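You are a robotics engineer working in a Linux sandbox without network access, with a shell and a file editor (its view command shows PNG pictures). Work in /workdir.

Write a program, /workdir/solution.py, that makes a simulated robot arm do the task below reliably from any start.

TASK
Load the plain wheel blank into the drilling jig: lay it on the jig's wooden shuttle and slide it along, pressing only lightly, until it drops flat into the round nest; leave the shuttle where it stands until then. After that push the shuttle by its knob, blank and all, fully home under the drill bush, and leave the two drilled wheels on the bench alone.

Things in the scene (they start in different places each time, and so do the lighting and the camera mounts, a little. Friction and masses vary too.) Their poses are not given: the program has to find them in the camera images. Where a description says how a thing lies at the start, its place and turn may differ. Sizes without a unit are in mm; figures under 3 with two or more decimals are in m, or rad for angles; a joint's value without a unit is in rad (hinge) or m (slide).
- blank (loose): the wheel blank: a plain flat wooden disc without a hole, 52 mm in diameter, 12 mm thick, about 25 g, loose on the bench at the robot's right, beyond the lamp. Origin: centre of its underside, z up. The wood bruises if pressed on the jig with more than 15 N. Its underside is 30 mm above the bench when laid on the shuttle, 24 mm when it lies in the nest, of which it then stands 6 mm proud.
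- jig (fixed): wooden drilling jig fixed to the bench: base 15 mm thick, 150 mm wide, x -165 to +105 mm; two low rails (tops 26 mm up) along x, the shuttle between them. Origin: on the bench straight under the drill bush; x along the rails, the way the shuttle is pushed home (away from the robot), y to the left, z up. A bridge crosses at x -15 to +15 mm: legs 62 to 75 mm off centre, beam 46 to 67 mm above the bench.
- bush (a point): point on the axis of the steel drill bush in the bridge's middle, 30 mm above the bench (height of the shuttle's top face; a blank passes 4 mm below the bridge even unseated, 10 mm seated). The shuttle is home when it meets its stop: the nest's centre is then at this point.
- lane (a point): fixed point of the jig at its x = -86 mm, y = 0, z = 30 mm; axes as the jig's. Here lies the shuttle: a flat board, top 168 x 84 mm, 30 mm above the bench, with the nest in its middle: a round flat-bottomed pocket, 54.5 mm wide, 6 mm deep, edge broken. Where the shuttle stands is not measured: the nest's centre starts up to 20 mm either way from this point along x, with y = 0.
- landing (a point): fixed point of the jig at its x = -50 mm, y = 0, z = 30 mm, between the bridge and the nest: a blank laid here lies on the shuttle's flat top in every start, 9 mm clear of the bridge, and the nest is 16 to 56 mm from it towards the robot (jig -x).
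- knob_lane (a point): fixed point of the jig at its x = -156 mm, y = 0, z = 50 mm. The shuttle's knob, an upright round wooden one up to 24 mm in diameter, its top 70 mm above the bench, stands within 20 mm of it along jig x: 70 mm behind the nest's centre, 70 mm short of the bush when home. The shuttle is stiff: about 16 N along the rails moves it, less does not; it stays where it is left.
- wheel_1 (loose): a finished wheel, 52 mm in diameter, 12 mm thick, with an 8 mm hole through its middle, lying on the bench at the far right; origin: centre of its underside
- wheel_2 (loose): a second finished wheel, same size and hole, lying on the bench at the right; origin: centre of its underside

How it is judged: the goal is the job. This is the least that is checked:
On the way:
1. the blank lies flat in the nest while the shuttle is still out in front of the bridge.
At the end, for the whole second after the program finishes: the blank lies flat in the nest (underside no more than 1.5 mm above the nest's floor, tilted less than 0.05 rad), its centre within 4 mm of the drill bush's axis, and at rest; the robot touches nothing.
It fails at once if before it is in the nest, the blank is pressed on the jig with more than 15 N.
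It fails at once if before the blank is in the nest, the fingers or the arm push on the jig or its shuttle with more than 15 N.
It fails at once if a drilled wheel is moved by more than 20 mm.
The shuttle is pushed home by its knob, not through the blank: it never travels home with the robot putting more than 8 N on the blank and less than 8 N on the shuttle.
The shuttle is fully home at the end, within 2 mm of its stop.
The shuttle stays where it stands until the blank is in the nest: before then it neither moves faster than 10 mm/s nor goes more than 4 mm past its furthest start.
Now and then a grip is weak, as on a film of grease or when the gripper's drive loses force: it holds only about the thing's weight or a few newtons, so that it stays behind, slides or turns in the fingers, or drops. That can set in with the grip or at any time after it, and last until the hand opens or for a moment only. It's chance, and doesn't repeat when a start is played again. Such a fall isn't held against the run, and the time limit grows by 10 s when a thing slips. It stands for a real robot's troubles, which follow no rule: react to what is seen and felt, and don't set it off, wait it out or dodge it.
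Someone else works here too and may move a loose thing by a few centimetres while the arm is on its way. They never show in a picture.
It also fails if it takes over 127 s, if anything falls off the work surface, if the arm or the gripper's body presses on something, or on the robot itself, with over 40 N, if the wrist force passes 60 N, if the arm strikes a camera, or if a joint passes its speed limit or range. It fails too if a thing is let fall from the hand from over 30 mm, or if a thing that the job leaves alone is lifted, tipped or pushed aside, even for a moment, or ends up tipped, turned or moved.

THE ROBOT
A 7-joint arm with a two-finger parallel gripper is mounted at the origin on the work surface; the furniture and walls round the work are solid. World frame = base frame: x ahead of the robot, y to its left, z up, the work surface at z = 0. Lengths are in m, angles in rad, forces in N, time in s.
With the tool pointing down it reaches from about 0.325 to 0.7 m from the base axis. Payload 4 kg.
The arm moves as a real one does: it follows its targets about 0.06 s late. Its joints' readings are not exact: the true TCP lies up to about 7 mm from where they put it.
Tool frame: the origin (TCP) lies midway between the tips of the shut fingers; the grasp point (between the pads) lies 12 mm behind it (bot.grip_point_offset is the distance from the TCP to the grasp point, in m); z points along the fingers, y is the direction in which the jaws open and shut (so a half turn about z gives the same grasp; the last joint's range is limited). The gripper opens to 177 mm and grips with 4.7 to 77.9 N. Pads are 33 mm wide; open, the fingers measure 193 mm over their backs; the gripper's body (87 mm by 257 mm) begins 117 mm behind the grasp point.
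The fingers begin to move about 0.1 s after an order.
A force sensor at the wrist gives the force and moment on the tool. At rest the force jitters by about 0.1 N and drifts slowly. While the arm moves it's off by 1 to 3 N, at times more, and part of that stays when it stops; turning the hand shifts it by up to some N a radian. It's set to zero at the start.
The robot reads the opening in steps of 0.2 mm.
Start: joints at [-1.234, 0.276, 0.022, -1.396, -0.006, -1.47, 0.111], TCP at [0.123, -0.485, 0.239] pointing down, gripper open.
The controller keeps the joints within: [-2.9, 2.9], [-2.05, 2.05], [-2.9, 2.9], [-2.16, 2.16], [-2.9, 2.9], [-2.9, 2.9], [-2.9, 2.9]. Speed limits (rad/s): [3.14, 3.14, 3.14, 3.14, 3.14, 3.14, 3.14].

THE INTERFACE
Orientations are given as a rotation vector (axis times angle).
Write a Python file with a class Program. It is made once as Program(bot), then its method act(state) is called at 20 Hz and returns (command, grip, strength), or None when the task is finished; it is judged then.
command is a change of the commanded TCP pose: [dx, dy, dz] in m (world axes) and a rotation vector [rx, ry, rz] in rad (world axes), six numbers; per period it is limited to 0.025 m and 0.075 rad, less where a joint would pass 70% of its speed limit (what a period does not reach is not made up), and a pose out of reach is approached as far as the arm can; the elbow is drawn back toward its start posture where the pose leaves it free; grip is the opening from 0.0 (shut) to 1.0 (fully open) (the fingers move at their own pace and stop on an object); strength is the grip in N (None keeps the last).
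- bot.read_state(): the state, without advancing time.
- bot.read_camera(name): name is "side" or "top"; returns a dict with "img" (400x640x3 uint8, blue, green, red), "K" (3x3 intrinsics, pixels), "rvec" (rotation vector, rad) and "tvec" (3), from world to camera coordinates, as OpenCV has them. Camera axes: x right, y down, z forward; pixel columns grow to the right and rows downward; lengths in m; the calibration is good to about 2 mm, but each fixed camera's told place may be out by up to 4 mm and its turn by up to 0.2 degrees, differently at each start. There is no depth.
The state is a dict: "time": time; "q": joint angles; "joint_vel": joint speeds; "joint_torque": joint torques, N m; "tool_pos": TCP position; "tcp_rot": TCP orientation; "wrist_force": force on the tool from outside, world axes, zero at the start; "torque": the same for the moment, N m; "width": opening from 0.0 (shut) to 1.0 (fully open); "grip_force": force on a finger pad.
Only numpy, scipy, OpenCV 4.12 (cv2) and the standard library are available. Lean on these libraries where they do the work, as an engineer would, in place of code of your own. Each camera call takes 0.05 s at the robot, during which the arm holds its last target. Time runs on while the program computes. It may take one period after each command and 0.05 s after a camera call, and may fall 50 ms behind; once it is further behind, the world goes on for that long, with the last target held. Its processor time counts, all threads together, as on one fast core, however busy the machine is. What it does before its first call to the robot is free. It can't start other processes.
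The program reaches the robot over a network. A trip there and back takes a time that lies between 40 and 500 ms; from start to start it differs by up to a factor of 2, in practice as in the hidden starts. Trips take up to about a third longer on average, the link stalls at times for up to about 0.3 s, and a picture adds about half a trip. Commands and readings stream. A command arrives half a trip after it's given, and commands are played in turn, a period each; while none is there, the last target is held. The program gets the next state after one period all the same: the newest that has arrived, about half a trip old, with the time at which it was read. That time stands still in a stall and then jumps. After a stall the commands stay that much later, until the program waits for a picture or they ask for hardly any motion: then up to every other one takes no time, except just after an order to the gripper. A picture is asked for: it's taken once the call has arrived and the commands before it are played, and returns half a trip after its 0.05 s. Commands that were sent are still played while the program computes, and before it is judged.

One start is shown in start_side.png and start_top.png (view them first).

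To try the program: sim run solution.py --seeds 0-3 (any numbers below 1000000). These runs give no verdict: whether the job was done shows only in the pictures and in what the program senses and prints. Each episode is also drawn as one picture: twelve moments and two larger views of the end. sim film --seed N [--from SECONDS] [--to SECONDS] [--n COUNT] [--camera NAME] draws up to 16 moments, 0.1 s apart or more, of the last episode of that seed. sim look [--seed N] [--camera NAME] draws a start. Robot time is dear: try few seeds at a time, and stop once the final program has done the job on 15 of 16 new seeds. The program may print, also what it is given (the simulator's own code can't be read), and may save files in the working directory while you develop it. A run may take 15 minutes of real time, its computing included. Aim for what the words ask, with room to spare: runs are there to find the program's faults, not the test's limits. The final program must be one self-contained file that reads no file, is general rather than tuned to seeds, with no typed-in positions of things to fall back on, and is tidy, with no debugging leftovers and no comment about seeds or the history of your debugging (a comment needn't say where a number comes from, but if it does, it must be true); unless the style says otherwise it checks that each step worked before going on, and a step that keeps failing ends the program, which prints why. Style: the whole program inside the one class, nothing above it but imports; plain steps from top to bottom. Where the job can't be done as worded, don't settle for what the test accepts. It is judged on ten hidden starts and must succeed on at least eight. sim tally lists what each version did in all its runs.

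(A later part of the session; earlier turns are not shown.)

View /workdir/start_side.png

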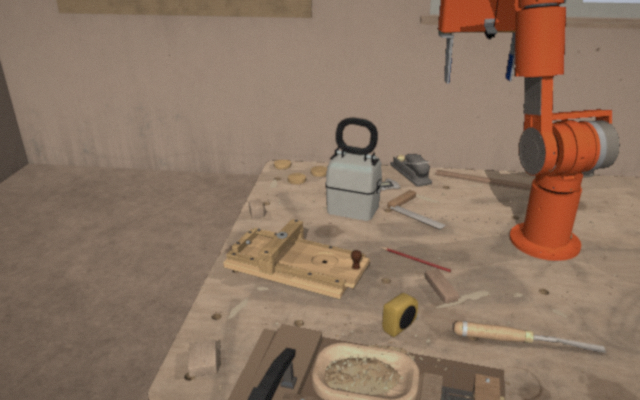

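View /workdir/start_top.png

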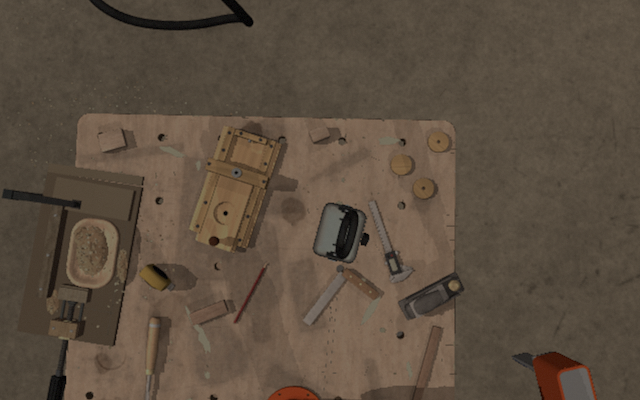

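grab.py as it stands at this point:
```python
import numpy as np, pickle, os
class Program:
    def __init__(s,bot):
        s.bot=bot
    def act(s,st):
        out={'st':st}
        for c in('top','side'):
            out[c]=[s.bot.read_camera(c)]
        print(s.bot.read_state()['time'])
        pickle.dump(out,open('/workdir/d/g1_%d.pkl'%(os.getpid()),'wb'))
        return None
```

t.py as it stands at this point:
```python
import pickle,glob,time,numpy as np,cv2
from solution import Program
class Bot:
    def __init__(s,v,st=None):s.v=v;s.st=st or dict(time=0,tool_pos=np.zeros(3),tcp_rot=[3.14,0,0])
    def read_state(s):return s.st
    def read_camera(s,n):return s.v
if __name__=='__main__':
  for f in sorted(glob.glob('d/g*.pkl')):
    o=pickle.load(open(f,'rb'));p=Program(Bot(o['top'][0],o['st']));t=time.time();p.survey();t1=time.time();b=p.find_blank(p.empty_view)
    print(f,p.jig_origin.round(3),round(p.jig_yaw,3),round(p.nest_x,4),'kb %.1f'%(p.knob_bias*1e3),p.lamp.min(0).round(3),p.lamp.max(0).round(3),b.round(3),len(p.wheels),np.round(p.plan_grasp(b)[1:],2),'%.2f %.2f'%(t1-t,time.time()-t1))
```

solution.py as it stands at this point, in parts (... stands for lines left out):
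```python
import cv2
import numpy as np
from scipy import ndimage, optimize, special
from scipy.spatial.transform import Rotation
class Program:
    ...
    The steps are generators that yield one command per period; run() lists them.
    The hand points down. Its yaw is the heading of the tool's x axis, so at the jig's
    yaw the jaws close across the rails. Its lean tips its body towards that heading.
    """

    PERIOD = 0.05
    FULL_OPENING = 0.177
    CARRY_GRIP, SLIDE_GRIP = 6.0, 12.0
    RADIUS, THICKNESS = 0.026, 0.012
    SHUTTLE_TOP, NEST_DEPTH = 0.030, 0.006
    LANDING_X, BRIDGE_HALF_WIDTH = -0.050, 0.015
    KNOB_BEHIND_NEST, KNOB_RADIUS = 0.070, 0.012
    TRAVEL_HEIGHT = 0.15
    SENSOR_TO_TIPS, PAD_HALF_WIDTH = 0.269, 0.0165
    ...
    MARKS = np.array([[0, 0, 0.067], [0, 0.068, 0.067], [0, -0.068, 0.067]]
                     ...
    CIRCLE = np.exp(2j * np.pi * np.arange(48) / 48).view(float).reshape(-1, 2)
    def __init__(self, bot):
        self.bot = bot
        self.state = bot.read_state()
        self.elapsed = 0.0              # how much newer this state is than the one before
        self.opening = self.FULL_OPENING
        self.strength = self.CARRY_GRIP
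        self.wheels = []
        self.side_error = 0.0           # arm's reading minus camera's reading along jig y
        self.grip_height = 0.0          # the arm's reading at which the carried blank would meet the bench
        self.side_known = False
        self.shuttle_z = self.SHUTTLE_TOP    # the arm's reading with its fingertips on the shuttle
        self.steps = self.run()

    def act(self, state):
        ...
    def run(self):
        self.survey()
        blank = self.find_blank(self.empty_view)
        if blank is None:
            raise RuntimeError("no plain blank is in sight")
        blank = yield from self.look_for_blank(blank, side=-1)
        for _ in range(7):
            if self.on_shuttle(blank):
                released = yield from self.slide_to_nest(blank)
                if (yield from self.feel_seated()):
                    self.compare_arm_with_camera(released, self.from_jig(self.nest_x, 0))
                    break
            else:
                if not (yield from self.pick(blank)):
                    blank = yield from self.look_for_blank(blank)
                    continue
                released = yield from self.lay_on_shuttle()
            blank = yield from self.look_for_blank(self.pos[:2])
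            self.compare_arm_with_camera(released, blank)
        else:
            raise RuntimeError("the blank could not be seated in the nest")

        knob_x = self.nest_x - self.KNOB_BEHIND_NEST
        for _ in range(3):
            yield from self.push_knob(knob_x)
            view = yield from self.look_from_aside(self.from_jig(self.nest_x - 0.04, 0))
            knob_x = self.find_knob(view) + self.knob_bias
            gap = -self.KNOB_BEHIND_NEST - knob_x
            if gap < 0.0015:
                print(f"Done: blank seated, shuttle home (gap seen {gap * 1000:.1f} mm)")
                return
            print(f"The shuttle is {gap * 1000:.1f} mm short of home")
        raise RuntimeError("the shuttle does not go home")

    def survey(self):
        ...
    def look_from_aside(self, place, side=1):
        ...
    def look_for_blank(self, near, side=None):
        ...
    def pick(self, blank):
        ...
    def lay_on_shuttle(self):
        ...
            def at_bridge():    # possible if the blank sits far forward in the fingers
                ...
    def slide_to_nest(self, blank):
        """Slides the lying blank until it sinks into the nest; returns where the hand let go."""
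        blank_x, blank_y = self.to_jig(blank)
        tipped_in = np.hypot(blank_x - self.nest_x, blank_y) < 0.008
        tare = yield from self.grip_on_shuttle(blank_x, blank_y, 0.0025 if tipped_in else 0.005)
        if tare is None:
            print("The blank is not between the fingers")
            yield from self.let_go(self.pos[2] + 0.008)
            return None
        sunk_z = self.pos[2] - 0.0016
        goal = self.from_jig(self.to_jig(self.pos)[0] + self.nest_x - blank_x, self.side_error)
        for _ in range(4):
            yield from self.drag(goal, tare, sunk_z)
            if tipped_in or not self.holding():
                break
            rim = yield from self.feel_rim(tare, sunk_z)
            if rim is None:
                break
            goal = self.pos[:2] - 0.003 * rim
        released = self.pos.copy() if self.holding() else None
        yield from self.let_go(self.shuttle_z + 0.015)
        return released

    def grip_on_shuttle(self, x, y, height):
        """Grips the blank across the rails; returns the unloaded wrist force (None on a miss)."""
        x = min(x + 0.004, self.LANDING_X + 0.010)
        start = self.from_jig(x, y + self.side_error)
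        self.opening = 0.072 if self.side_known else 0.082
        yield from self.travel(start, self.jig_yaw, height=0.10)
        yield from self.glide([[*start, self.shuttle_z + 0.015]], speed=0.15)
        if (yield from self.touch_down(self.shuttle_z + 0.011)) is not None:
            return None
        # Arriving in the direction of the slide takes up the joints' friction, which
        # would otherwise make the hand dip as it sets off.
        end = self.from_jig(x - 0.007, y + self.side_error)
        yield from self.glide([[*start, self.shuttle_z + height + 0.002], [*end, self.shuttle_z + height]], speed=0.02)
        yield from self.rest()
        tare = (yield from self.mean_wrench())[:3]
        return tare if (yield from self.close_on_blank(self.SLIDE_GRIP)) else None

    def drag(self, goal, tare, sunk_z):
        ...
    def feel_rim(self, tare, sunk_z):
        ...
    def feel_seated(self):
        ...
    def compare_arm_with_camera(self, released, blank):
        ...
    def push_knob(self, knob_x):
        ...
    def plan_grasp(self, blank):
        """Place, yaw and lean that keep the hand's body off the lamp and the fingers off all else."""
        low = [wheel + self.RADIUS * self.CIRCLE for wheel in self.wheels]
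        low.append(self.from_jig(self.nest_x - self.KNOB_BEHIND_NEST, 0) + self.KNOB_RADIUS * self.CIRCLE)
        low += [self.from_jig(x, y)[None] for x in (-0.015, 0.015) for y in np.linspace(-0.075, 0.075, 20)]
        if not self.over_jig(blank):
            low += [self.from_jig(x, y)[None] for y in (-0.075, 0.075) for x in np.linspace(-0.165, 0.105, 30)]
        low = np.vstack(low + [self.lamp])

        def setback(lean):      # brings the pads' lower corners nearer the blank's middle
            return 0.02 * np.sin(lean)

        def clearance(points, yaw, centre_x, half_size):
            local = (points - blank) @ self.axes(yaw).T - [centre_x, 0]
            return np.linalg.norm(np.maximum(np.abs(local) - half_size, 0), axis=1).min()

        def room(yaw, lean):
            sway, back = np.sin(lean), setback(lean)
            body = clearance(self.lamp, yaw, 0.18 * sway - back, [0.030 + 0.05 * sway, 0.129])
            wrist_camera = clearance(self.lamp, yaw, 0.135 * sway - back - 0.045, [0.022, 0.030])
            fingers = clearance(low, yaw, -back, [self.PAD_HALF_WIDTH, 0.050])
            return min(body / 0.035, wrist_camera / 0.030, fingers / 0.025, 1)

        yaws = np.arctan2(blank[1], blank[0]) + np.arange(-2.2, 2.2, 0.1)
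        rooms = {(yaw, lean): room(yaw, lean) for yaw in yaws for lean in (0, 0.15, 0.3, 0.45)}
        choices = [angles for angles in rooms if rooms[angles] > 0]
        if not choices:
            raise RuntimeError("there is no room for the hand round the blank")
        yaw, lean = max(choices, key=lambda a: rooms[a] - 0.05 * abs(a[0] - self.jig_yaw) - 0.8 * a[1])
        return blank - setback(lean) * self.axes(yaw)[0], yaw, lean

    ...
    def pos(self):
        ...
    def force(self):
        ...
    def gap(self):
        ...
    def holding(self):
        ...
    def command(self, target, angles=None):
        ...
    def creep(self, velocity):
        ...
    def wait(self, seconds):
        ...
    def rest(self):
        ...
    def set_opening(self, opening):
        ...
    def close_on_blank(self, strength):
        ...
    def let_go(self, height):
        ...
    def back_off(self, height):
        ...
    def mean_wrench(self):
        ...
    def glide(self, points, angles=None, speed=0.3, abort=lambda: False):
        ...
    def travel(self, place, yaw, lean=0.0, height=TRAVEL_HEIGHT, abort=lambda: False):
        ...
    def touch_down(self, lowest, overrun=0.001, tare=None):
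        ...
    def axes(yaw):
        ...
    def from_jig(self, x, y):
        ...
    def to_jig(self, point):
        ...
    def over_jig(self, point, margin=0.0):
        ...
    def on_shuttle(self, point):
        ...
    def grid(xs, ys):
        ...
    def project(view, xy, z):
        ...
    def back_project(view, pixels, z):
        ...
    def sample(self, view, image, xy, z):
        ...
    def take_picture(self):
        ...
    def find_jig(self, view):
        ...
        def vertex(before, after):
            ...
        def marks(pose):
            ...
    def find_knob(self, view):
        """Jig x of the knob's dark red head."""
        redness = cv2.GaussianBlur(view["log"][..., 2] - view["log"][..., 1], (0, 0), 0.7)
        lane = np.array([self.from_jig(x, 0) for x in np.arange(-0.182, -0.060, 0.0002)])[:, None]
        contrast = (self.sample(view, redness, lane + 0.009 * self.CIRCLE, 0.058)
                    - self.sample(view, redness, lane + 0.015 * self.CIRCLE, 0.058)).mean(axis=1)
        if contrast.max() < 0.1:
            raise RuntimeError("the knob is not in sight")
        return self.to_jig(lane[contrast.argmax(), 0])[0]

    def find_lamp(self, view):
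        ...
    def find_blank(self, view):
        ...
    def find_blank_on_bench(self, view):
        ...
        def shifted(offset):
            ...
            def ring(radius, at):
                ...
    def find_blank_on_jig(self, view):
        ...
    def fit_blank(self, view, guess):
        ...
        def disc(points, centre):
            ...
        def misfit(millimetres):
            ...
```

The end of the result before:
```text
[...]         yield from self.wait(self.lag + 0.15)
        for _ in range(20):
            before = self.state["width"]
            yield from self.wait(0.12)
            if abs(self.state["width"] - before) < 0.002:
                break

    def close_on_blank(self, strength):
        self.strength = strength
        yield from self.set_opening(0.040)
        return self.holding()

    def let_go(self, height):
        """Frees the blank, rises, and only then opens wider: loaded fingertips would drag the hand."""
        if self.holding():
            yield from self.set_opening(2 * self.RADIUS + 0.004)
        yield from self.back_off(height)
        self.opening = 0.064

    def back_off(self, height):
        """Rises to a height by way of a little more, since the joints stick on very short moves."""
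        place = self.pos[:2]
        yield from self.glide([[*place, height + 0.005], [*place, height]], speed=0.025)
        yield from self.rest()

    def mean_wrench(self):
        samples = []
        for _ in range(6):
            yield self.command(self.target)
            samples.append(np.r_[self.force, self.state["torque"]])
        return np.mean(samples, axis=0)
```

```bash
cd /workdir; python3 - <<'E'
s=open('solution.py').read()
def sub(a,b,new):
    global s
    i=s.index(a);j=s.index(b,i) if b else len(s);s=s[:i]+new+s[j:]
def rep(a,b):
    global s
    assert a in s,a
    s=s.replace(a,b)
rep("        tare = yield from self.grip_on_shuttle(blank_x, blank_y, 0.0025 if tipped_in else 0.005)\n",
"        height, strength = (0.0025, self.LIGHT_GRIP) if tipped_in else (0.005, self.FIRM_GRIP)\n        tare = yield from self.grip_on_shuttle(blank_x, blank_y, height, strength)\n")
rep("def grip_on_shuttle(self, x, y, height)","def grip_on_shuttle(self, x, y, height, strength)")
rep("close_on_blank(self.SLIDE_GRIP)","close_on_blank(strength)")
s=s.replace("CARRY_GRIP","LIGHT_GRIP").replace("SLIDE_GRIP","FIRM_GRIP")
sub("        self.elapsed = 0.0","        self.steps =",'''        self.elapsed = 0.0                  # how much newer this state is than the one before
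        self.opening = self.FULL_OPENING
        self.strength = self.LIGHT_GRIP
        self.wheels = []                    # centres of the drilled wheels
        self.side_error = 0.0               # arm's reading minus camera's reading along jig y
        self.side_known = False
        self.grip_height = 0.0              # arm's reading at which the carried blank meets the bench
        self.shuttle_z = self.SHUTTLE_TOP   # arm's reading with its fingertips on the shuttle
''')
rep("        self.survey()\n        blank =","        # 1. Find the jig, the lamp and the blank; look again from nearby in case it was moved.\n        self.survey()\n        blank =")
rep("        for _ in range(7):\n","\n        # 2. Bring the blank to the shuttle, then slide it into the nest, looking after each try.\n        for _ in range(7):\n")
rep("        knob_x = self.nest_x - self.KNOB_BEHIND_NEST\n        for","        # 3. Push the shuttle home and check where the knob has got to.\n        knob_x = self.nest_x - self.KNOB_BEHIND_NEST\n        for")
rep("for x in (-0.015, 0.015) for y in np.linspace(-0.075, 0.075, 20)]","for x in (-self.BRIDGE_HALF_WIDTH, self.BRIDGE_HALF_WIDTH)\n                for y in np.linspace(-0.075, 0.075, 20)]")
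open('solution.py','w').write(s)
E
sim run solution.py --seeds 100-107
```

```text
seed 100: ran (72.69 s, 0.33 s of it while the program computed)
  peaks (forces smoothed over 0.04 s; joint_speed as a share of its limit): {'wrist_N': 26.08, 'joint_speed': 0.24}
  printed:
    Done: blank seated, shuttle home (gap seen -0.0 mm)
seed 101: ran (78.5 s, 0.38 s of it while the program computed)
  peaks (forces smoothed over 0.04 s; joint_speed as a share of its limit): {'wrist_N': 27.18, 'joint_speed': 0.24}
  printed:
    Done: blank seated, shuttle home (gap seen -0.0 mm)
seed 102: ran (93.23 s, 0.31 s of it while the program computed)
  peaks (forces smoothed over 0.04 s; joint_speed as a share of its limit): {'wrist_N': 27.3, 'joint_speed': 0.25}; upsets: ['blank was moved 26 mm at 3.7 s']
  printed:
    The blank is not in the hand
    Done: blank seated, shuttle home (gap seen -0.1 mm)
seed 103: ran (74.38 s, 0.35 s of it while the program computed)
  peaks (forces smoothed over 0.04 s; joint_speed as a share of its limit): {'wrist_N': 27.74, 'joint_speed': 0.25}; upsets: ['blank was moved 18 mm at 1.9 s']
  printed:
    Done: blank seated, shuttle home (gap seen 0.5 mm)
seed 104: ran (88.66 s, 0.39 s of it while the program computed)
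  peaks (forces smoothed over 0.04 s; joint_speed as a share of its limit): {'wrist_N': 25.21, 'joint_speed': 0.49}
  printed:
    Done: blank seated, shuttle home (gap seen 0.0 mm)
seed 105: ran (97.74 s, 0.33 s of it while the program computed)
  peaks (forces smoothed over 0.04 s; joint_speed as a share of its limit): {'wrist_N': 28.72, 'joint_speed': 0.24}; upsets: ['blank was moved 29 mm at 4.1 s']
  printed:
    The blank is not in the hand
    Done: blank seated, shuttle home (gap seen 0.3 mm)
seed 106: ran (101.45 s, 0.34 s of it while the program computed)
  peaks (forces smoothed over 0.04 s; joint_speed as a share of its limit): {'wrist_N': 28.59, 'joint_speed': 0.24}
  printed:
    Done: blank seated, shuttle home (gap seen 0.2 mm)
seed 107: ran (80.0 s, 0.31 s of it while the program computed)
  peaks (forces smoothed over 0.04 s; joint_speed as a share of its limit): {'wrist_N': 27.16, 'joint_speed': 0.24}
  printed:
    Done: blank seated, shuttle home (gap seen -0.0 mm)
seed 100 drawn, picture: /workdir/pics/film_45_100.png
seed 101 drawn, picture: /workdir/pics/film_45_101.png
seed 102 drawn, picture: /workdir/pics/film_45_102.png
seed 103 drawn, picture: /workdir/pics/film_45_103.png
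seed 104 drawn, picture: /workdir/pics/film_45_104.png
seed 105 drawn, picture: /workdir/pics/film_45_105.png
seed 106 drawn, picture: /workdir/pics/film_45_106.png
seed 107 drawn, picture: /workdir/pics/film_45_107.png
8 run
```

View /workdir/pics/film_45_106.png

```bash
cd /workdir; sim run solution.py --seeds 108-115
```

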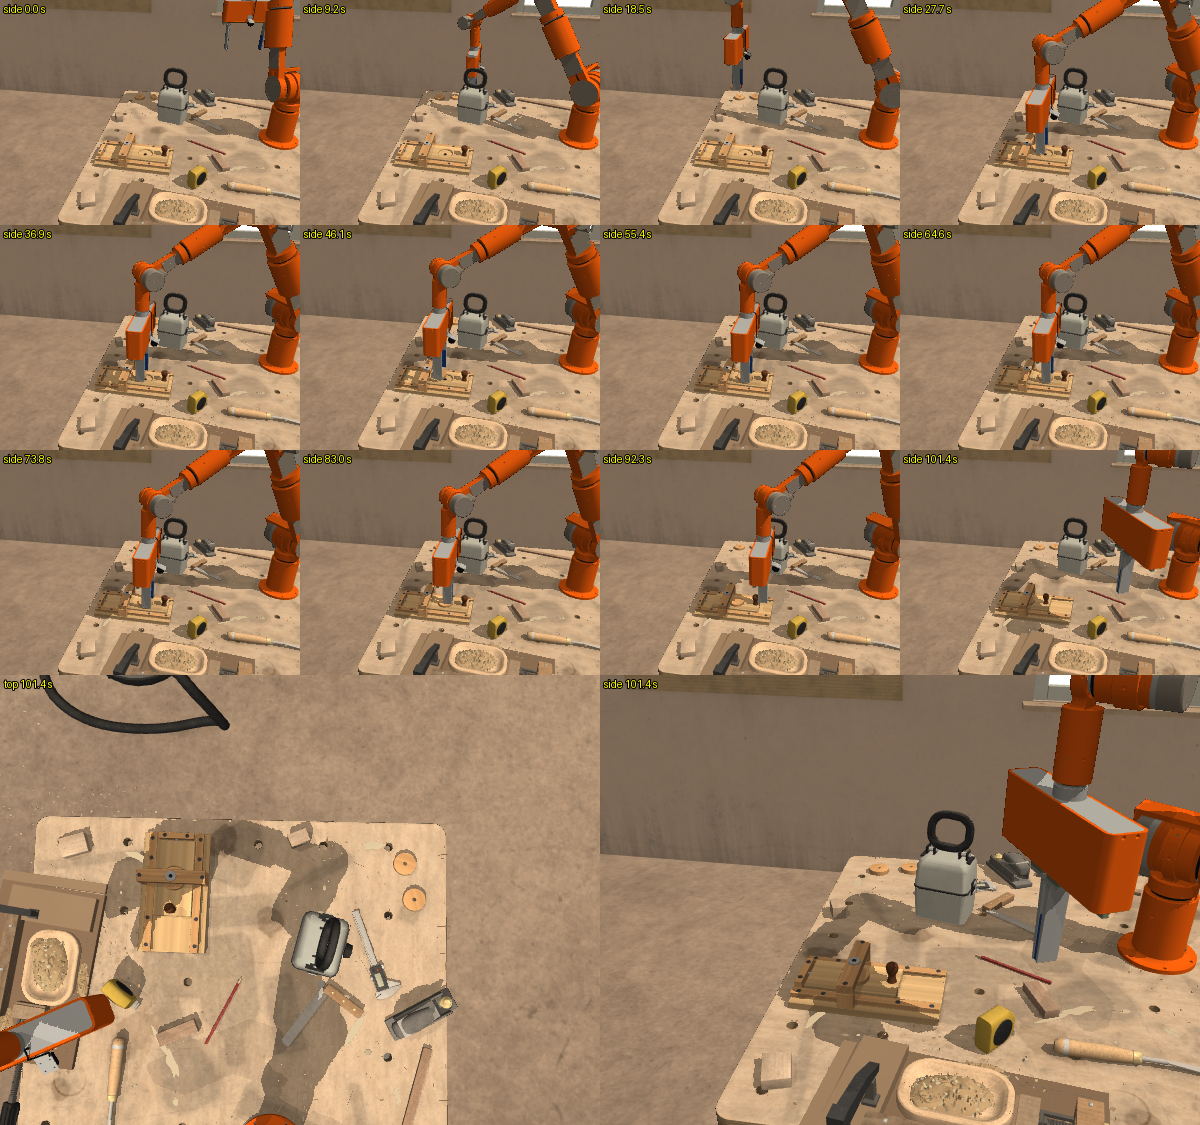

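```text
seed 108: ran (84.21 s, 0.35 s of it while the program computed)
  peaks (forces smoothed over 0.04 s; joint_speed as a share of its limit): {'wrist_N': 27.89, 'joint_speed': 0.23}; upsets: ['blank was moved 27 mm at 3.6 s']
  printed:
    Done: blank seated, shuttle home (gap seen 0.5 mm)
seed 109: ran (75.05 s, 0.26 s of it while the program computed)
  peaks (forces smoothed over 0.04 s; joint_speed as a share of its limit): {'wrist_N': 25.13, 'joint_speed': 0.24}
  printed:
    Done: blank seated, shuttle home (gap seen 0.5 mm)
seed 110: ran (80.08 s, 0.29 s of it while the program computed)
  peaks (forces smoothed over 0.04 s; joint_speed as a share of its limit): {'wrist_N': 27.33, 'joint_speed': 0.24}
  printed:
    Done: blank seated, shuttle home (gap seen -0.2 mm)
seed 111: ran (75.83 s, 0.29 s of it while the program computed)
  peaks (forces smoothed over 0.04 s; joint_speed as a share of its limit): {'wrist_N': 26.75, 'joint_speed': 0.46}
  printed:
    Done: blank seated, shuttle home (gap seen 0.1 mm)
seed 112: ran (80.31 s, 0.3 s of it while the program computed)
  peaks (forces smoothed over 0.04 s; joint_speed as a share of its limit): {'wrist_N': 26.27, 'joint_speed': 0.23}
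  printed:
    Done: blank seated, shuttle home (gap seen 0.1 mm)
seed 113: ran (81.35 s, 0.32 s of it while the program computed)
  peaks (forces smoothed over 0.04 s; joint_speed as a share of its limit): {'wrist_N': 28.23, 'joint_speed': 0.24}
  printed:
    Done: blank seated, shuttle home (gap seen 0.6 mm)
seed 114: ran (75.58 s, 0.33 s of it while the program computed)
  peaks (forces smoothed over 0.04 s; joint_speed as a share of its limit): {'wrist_N': 26.74, 'joint_speed': 0.39}
  printed:
    Done: blank seated, shuttle home (gap seen 0.2 mm)
seed 115: ran (1.8 s)
  peaks (forces smoothed over 0.04 s; joint_speed as a share of its limit): {'wrist_N': 0.04, 'joint_speed': 0.0}
  printed:
    Stopped: the knob is not in sight
seed 108 drawn, picture: /workdir/pics/film_53_108.png
seed 109 drawn, picture: /workdir/pics/film_53_109.png
seed 110 drawn, picture: /workdir/pics/film_53_110.png
seed 111 drawn, picture: /workdir/pics/film_53_111.png
seed 112 drawn, picture: /workdir/pics/film_53_112.png
seed 113 drawn, picture: /workdir/pics/film_53_113.png
seed 114 drawn, picture: /workdir/pics/film_53_114.png
8 run
```

```bash
cd /workdir; cp solution.py d/v_15of16.py; sed -i 's/g1_%d/g2_%d/' grab.py; sim run grab.py --seeds 115 >/dev/null; cat > t6.py <<'E'
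from t import *
o=pickle.load(open(glob.glob('d/g2*')[0],'rb'));v=o['top'][0];p=Program(Bot(v,o['st']));w=p.take_picture();p.find_jig(w);print(p.jig_origin,p.jig_yaw,p.nest_x)
c=v['img'][100:280,150:330];L=w['log'][100:280,150:330]
cv2.imwrite('d/all.png',cv2.resize(np.hstack([c,cv2.cvtColor(np.clip((L[...,2]-L[...,1])*400+30,0,255).astype('u1'),8)]),None,fx=4,fy=4,interpolation=0))
E
python3 t6.py
```

View /workdir/d/all.png

```text
[0.57739001 0.1388444 ] 0.19260751975822232 -0.10589001449707716
```

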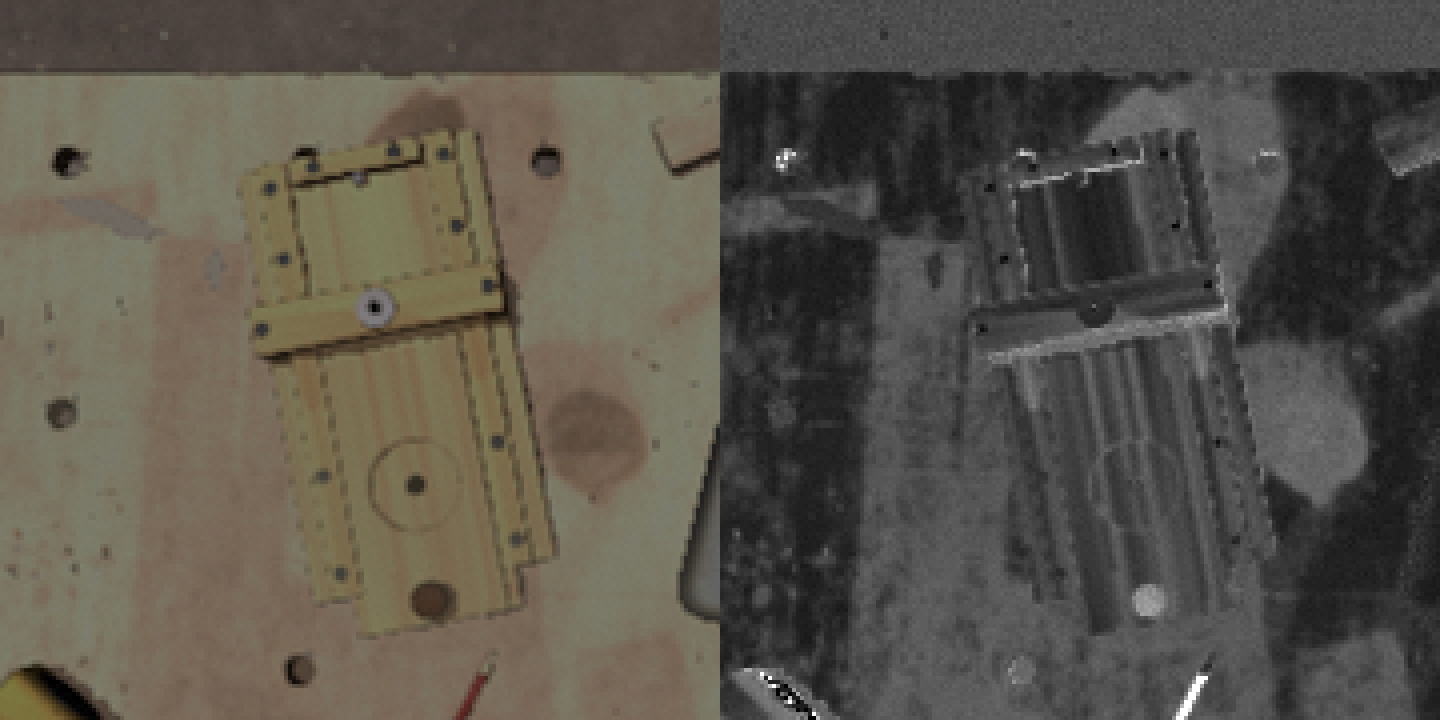

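```bash
cd /workdir; cat > t7.py <<'E'
from t import *
from scipy import ndimage
vs=[(f,pickle.load(open(f,'rb'))['top'][0]) for f in sorted(glob.glob('d/g*.pkl'))]+[(f,pickle.load(open(f,'rb'))['pics'][0]) for f in sorted(glob.glob('d/[kr]_*.pkl'))]
for f,v in vs:
    s=Program(Bot(v));view=s.take_picture();s.find_jig(view)
    red = cv2.GaussianBlur(view["log"][..., 2] - view["log"][..., 1], (0, 0), 0.7)
    xs=np.arange(-0.182, -0.060, 0.0002);lane = np.array([s.from_jig(x, 0) for x in xs])[:, None]
    c = (s.sample(view, red, lane + 0.009 * s.CIRCLE, 0.058)- s.sample(view, red, lane + 0.015 * s.CIRCLE, 0.058)).mean(axis=1)
    green = np.ascontiguousarray(view["img"][..., 1]);dark = cv2.GaussianBlur(1 - green / (cv2.medianBlur(green, 9) + 1.0), (0, 0), 0.9)
    m=s.sample(view,ndimage.maximum_filter(dark,3),s.jig_origin+s.MARKS[:,:2]@s.jig_axes,s.MARKS[:,2])
    print(f,'knob %.3f other %.3f bias %.1f'%(c.max(),c[abs(xs-xs[c.argmax()])>.02].max(),(s.nest_x-.07-xs[c.argmax()])*1e3),np.sort(m)[[0,1,3,5]].round(2))
E
python3 t7.py; sim run solution.py --seeds 115
```

```text
d/g0_866.pkl knob 0.253 other 0.014 bias -0.5 [0.29 0.32 0.33 0.37]
d/g0_867.pkl knob 0.284 other 0.008 bias 0.3 [0.39 0.4  0.42 0.45]
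d/g1_1013.pkl knob 0.137 other 0.002 bias -0.1 [0.3  0.31 0.32 0.34]
d/g1_1016.pkl knob 0.327 other 0.018 bias -0.4 [0.31 0.34 0.37 0.4 ]
d/g1_947.pkl knob 0.321 other 0.016 bias -0.2 [0.31 0.31 0.34 0.36]
d/g1_949.pkl knob 0.275 other 0.024 bias -0.3 [0.37 0.37 0.39 0.4 ]
d/g1_950.pkl knob 0.377 other 0.049 bias -0.3 [0.36 0.37 0.39 0.41]
d/g1_952.pkl knob 0.417 other 0.028 bias -1.0 [0.4  0.4  0.42 0.43]
d/g1_980.pkl knob 0.178 other 0.007 bias 0.5 [0.35 0.35 0.37 0.4 ]
d/g1_983.pkl knob 0.423 other 0.046 bias -0.4 [0.37 0.37 0.42 0.45]
d/g1_986.pkl knob 0.458 other 0.031 bias 0.2 [0.39 0.39 0.44 0.44]
d/g1_989.pkl knob 0.479 other 0.012 bias 0.1 [0.4  0.41 0.42 0.42]
d/g2_2472.pkl knob 0.098 other -0.004 bias 0.3 [0.29 0.31 0.38 0.39]
d/k_11a.pkl knob 0.327 other 0.018 bias -0.4 [0.31 0.34 0.37 0.4 ]
d/k_1a.pkl knob 0.284 other 0.008 bias 0.3 [0.39 0.4  0.42 0.45]
d/k_24.pkl knob 0.358 other 0.013 bias 0.0 [0.37 0.38 0.42 0.42]
d/k_25.pkl knob 0.137 other 0.004 bias -0.4 [0.31 0.33 0.34 0.34]
d/k_26.pkl knob 0.134 other 0.011 bias -0.3 [0.3  0.32 0.35 0.37]
d/k_4a.pkl knob 0.377 other 0.049 bias -0.3 [0.36 0.37 0.39 0.41]
d/k_5a.pkl knob 0.417 other 0.028 bias -1.0 [0.4  0.4  0.42 0.43]
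d/r_579_198.pkl knob 0.328 other 0.002 bias 0.5 [0.35 0.37 0.38 0.39]
d/r_596_222.pkl knob 0.386 other 0.050 bias -0.3 [0.34 0.37 0.39 0.42]
d/r_614_223.pkl knob 0.234 other 0.018 bias 0.3 [0.28 0.29 0.34 0.37]
seed 115: ran (1.8 s)
  peaks (forces smoothed over 0.04 s; joint_speed as a share of its limit): {'wrist_N': 0.04, 'joint_speed': 0.0}
  printed:
    Stopped: the knob is not in sight
1 run
```

```bash
cd /workdir; python3 - <<'E'
s=open('solution.py').read()
a='''        redness = cv2.GaussianBlur(view["log"][..., 2] - view["log"][..., 1], (0, 0), 0.7)
'''
assert a in s
s=s.replace(a,'''        dark_red = cv2.GaussianBlur(view["log"][..., 2] - 1.2 * view["log"][..., 1], (0, 0), 0.7)
''').replace("self.sample(view, redness,","self.sample(view, dark_red,").replace("if contrast.max() < 0.1:","if contrast.max() < 0.07:")
open('solution.py','w').write(s)
E
sed -i 's/view\["log"\]\[..., 2\] - view/view["log"][..., 2] - 1.2*view/' t7.py; python3 t7.py | cut -c1-55; cat > t8.py <<'E'
from t import *
for f in ['d/k_11a.pkl','d/k_1a.pkl','d/k_26.pkl']+sorted(glob.glob('d/r_*')):
    d=pickle.load(open(f,'rb'));p=Program(Bot(d['pics'][0]));p.survey();p.bot.v=d['pics'][-1]
    print(f,'gap %.1f'%((-.07-p.find_knob(p.take_picture())-p.knob_bias)*1e3))
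E
python3 t8.py
```

```text
d/g0_866.pkl knob 0.479 other 0.034 bias -0.5 [0.29 0.3
d/g0_867.pkl knob 0.516 other 0.048 bias 0.1 [0.39 0.4 
d/g1_1013.pkl knob 0.315 other 0.038 bias -0.5 [0.3  0.
d/g1_1016.pkl knob 0.559 other 0.046 bias -0.4 [0.31 0.
d/g1_947.pkl knob 0.577 other 0.030 bias -0.2 [0.31 0.3
d/g1_949.pkl knob 0.515 other 0.027 bias -0.5 [0.37 0.3
d/g1_950.pkl knob 0.586 other 0.132 bias -0.3 [0.36 0.3
d/g1_952.pkl knob 0.662 other 0.092 bias -0.8 [0.4  0.4
d/g1_980.pkl knob 0.334 other 0.031 bias 0.3 [0.35 0.35
d/g1_983.pkl knob 0.691 other 0.128 bias -0.4 [0.37 0.3
d/g1_986.pkl knob 0.680 other 0.090 bias 0.4 [0.39 0.39
d/g1_989.pkl knob 0.744 other 0.075 bias 0.1 [0.4  0.41
d/g2_2472.pkl knob 0.210 other 0.019 bias 0.5 [0.29 0.3
d/k_11a.pkl knob 0.559 other 0.046 bias -0.4 [0.31 0.34
d/k_1a.pkl knob 0.516 other 0.048 bias 0.1 [0.39 0.4  0
d/k_24.pkl knob 0.567 other 0.080 bias 0.0 [0.37 0.38 0
d/k_25.pkl knob 0.271 other 0.040 bias -0.4 [0.31 0.33 
d/k_26.pkl knob 0.309 other 0.037 bias -0.5 [0.3  0.32 
d/k_4a.pkl knob 0.586 other 0.132 bias -0.3 [0.36 0.37 
d/k_5a.pkl knob 0.662 other 0.092 bias -0.8 [0.4  0.4  
d/r_579_198.pkl knob 0.553 other 0.055 bias 0.7 [0.35 0
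d/r_596_222.pkl knob 0.606 other 0.129 bias -0.1 [0.34 
d/r_614_223.pkl knob 0.425 other 0.042 bias 0.3 [0.28 0
d/k_11a.pkl gap -0.0
d/k_1a.pkl gap 0.1
d/k_26.pkl gap 0.3
d/r_579_198.pkl gap -0.5
d/r_596_222.pkl gap 0.3
d/r_614_223.pkl gap -0.3
```

```bash
cd /workdir; sim run solution.py --seeds 115 | grep -v drawn; sim run solution.py --seeds 200-207 | grep -v "drawn\|printed"
```

```text
seed 115: ran (76.16 s, 0.28 s of it while the program computed)
  peaks (forces smoothed over 0.04 s; joint_speed as a share of its limit): {'wrist_N': 26.84, 'joint_speed': 0.24}
  printed:
    Done: blank seated, shuttle home (gap seen -0.1 mm)
1 run
seed 200: ran (86.58 s, 0.38 s of it while the program computed)
  peaks (forces smoothed over 0.04 s; joint_speed as a share of its limit): {'wrist_N': 26.75, 'joint_speed': 0.51}
    Done: blank seated, shuttle home (gap seen 0.4 mm)
seed 201: ran (76.19 s, 0.34 s of it while the program computed)
  peaks (forces smoothed over 0.04 s; joint_speed as a share of its limit): {'wrist_N': 27.89, 'joint_speed': 0.24}
    Done: blank seated, shuttle home (gap seen 0.9 mm)
seed 202: ran (83.98 s, 0.33 s of it while the program computed)
  peaks (forces smoothed over 0.04 s; joint_speed as a share of its limit): {'wrist_N': 28.03, 'joint_speed': 0.24}
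    Done: blank seated, shuttle home (gap seen -0.3 mm)
seed 203: ran (104.07 s, 0.36 s of it while the program computed)
  peaks (forces smoothed over 0.04 s; joint_speed as a share of its limit): {'wrist_N': 28.21, 'joint_speed': 0.24}; upsets: ['blank was moved 23 mm at 4.2 s']
    The blank is not in the hand
    Done: blank seated, shuttle home (gap seen 0.5 mm)
seed 204: ran (80.98 s, 0.34 s of it while the program computed)
  peaks (forces smoothed over 0.04 s; joint_speed as a share of its limit): {'wrist_N': 27.48, 'joint_speed': 0.23}
    Done: blank seated, shuttle home (gap seen 0.3 mm)
seed 205: ran (80.51 s, 0.34 s of it while the program computed)
  peaks (forces smoothed over 0.04 s; joint_speed as a share of its limit): {'wrist_N': 27.69, 'joint_speed': 0.25}; upsets: ['blank was moved 21 mm at 3.3 s']
    Done: blank seated, shuttle home (gap seen 0.0 mm)
seed 206: ran (91.96 s, 0.33 s of it while the program computed)
  peaks (forces smoothed over 0.04 s; joint_speed as a share of its limit): {'wrist_N': 28.35, 'joint_speed': 0.23}; upsets: ['blank was moved 22 mm at 3.9 s']
    The blank is not in the hand
    Done: blank seated, shuttle home (gap seen -0.0 mm)
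seed 207: ran (72.33 s, 0.39 s of it while the program computed)
  peaks (forces smoothed over 0.04 s; joint_speed as a share of its limit): {'wrist_N': 26.21, 'joint_speed': 0.26}; upsets: ['blank was moved 16 mm at 2.1 s']
    Done: blank seated, shuttle home (gap seen 0.1 mm)
8 run
```

```bash
cd /workdir; sim run solution.py --seeds 208-215 | grep -v "drawn\|printed"; sim tally; python3 -c "
import cv2,glob,numpy as np,os
ims=[]
for s in range(200,216):
    f=max(glob.glob('pics/film_*_%d.png'%s),key=os.path.getmtime);a=cv2.imread(f)
    ims.append(np.vstack([a[795:1010,90:490],cv2.resize(a[900:1050,740:1040],(400,200))]))
cv2.imwrite('d/all.png',np.vstack([np.hstack(ims[i:i+4]) for i in range(0,16,4)]))"
```

View /workdir/d/all.png

```text
seed 208: ran (72.01 s, 0.32 s of it while the program computed)
  peaks (forces smoothed over 0.04 s; joint_speed as a share of its limit): {'wrist_N': 25.36, 'joint_speed': 0.24}
    Done: blank seated, shuttle home (gap seen -0.0 mm)
seed 209: ran (79.63 s, 0.29 s of it while the program computed)
  peaks (forces smoothed over 0.04 s; joint_speed as a share of its limit): {'wrist_N': 28.55, 'joint_speed': 0.27}
    Done: blank seated, shuttle home (gap seen 0.1 mm)
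seed 210: ran (74.11 s, 0.35 s of it while the program computed)
  peaks (forces smoothed over 0.04 s; joint_speed as a share of its limit): {'wrist_N': 27.63, 'joint_speed': 0.25}; upsets: ['blank was moved 23 mm at 3.3 s']
    Done: blank seated, shuttle home (gap seen 0.7 mm)
seed 211: ran (122.57 s, 0.62 s of it while the program computed)
  peaks (forces smoothed over 0.04 s; joint_speed as a share of its limit): {'wrist_N': 28.13, 'joint_speed': 0.38}; upsets: ['blank was moved 22 mm at 3.7 s']
    The blank is not in the hand
    The blank is not in the hand
    The blank is not flat in the nest yet
    Done: blank seated, shuttle home (gap seen 0.2 mm)
seed 212: ran (80.45 s, 0.3 s of it while the program computed)
  peaks (forces smoothed over 0.04 s; joint_speed as a share of its limit): {'wrist_N': 28.5, 'joint_speed': 0.24}
    Done: blank seated, shuttle home (gap seen 0.5 mm)
seed 213: ran (77.05 s, 0.28 s of it while the program computed)
  peaks (forces smoothed over 0.04 s; joint_speed as a share of its limit): {'wrist_N': 26.02, 'joint_speed': 0.23}
    Done: blank seated, shuttle home (gap seen 0.3 mm)
seed 214: ran (88.5 s, 0.29 s of it while the program computed)
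  peaks (forces smoothed over 0.04 s; joint_speed as a share of its limit): {'wrist_N': 26.09, 'joint_speed': 0.27}; upsets: ['blank was moved 24 mm at 3.1 s']
    The blank is not in the hand
    Done: blank seated, shuttle home (gap seen 0.4 mm)
seed 215: ran (74.17 s, 0.28 s of it while the program computed)
  peaks (forces smoothed over 0.04 s; joint_speed as a share of its limit): {'wrist_N': 26.68, 'joint_speed': 0.32}; upsets: ['blank was moved 25 mm at 1.9 s']
    Done: blank seated, shuttle home (gap seen -0.3 mm)
8 run
versions 1-2: 12 runs
version 3, ex.py: 1 runs, on seeds 0; peak wrist force 13 N, highest fall 0 mm, largest shift of a thing to be left alone 0 mm
version 4, dev.py: 2 runs, on seeds 0,4; peak wrist force 60 N, highest fall 1 mm, largest shift of a thing to be left alone 0 mm
version 5, dev.py: 1 runs, on seeds 4; peak wrist force 15 N, highest fall 3 mm, largest shift of a thing to be left alone 0 mm
version 6, dev.py: 3 runs, on seeds 1,5,11; peak wrist force 36 N, highest fall 4 mm, largest shift of a thing to be left alone 0 mm
version 7, dev.py: 4 runs, on seeds 5-8; peak wrist force 40 N, highest fall 1 mm, largest shift of a thing to be left alone 0 mm
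version 8, dev.py: 8 runs, on seeds 20-27; peak wrist force 28 N, highest fall 2 mm, largest shift of a thing to be left alone 0 mm
version 9, dev.py: 3 runs, on seeds 24-26; peak wrist force 29 N, highest fall 2 mm, largest shift of a thing to be left alone 0 mm
version 10, dev.py: 2 runs, on seeds 20,27; peak wrist force 26 N, highest fall 2 mm, largest shift of a thing to be left alone 0 mm
version 11, dev.py: 1 runs, on seeds 22; peak wrist force 26 N, highest fall 0 mm, largest shift of a thing to be left alone 0 mm
version 12, solution.py: 17 runs, on seeds 100-115; peak wrist force 29 N, highest fall 7 mm, largest shift of a thing to be left alone 0 mm
version 13, grab.py: 1 runs, on seeds 115; peak wrist force 0 N, highest fall 0 mm, largest shift of a thing to be left alone 0 mm
version 14, solution.py as it stands: 17 runs, on seeds 115,200-215; peak wrist force 29 N, highest fall 4 mm, largest shift of a thing to be left alone 0 mm
```

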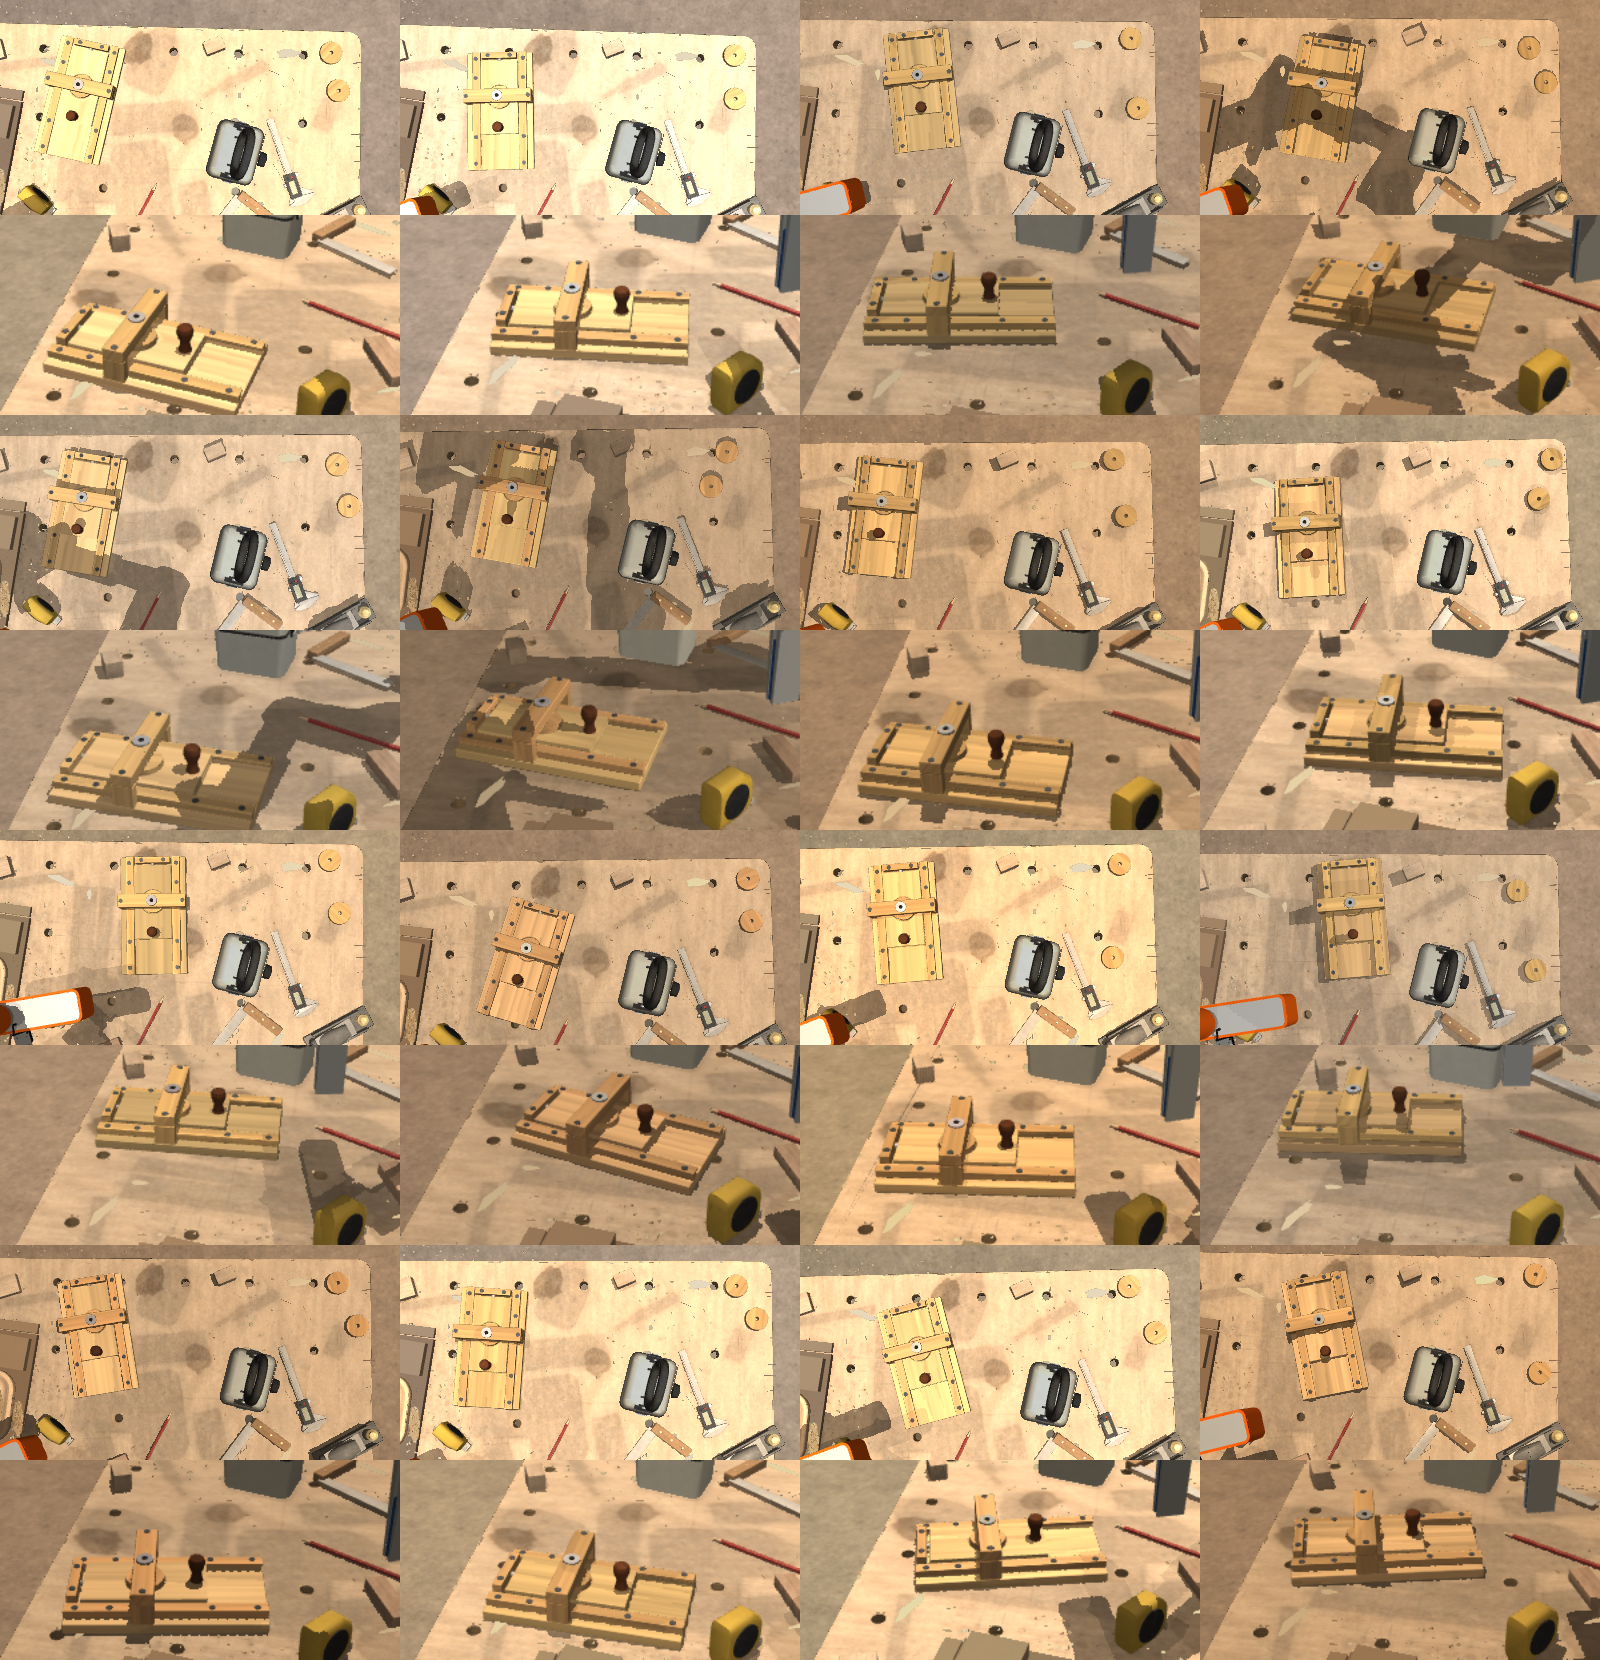

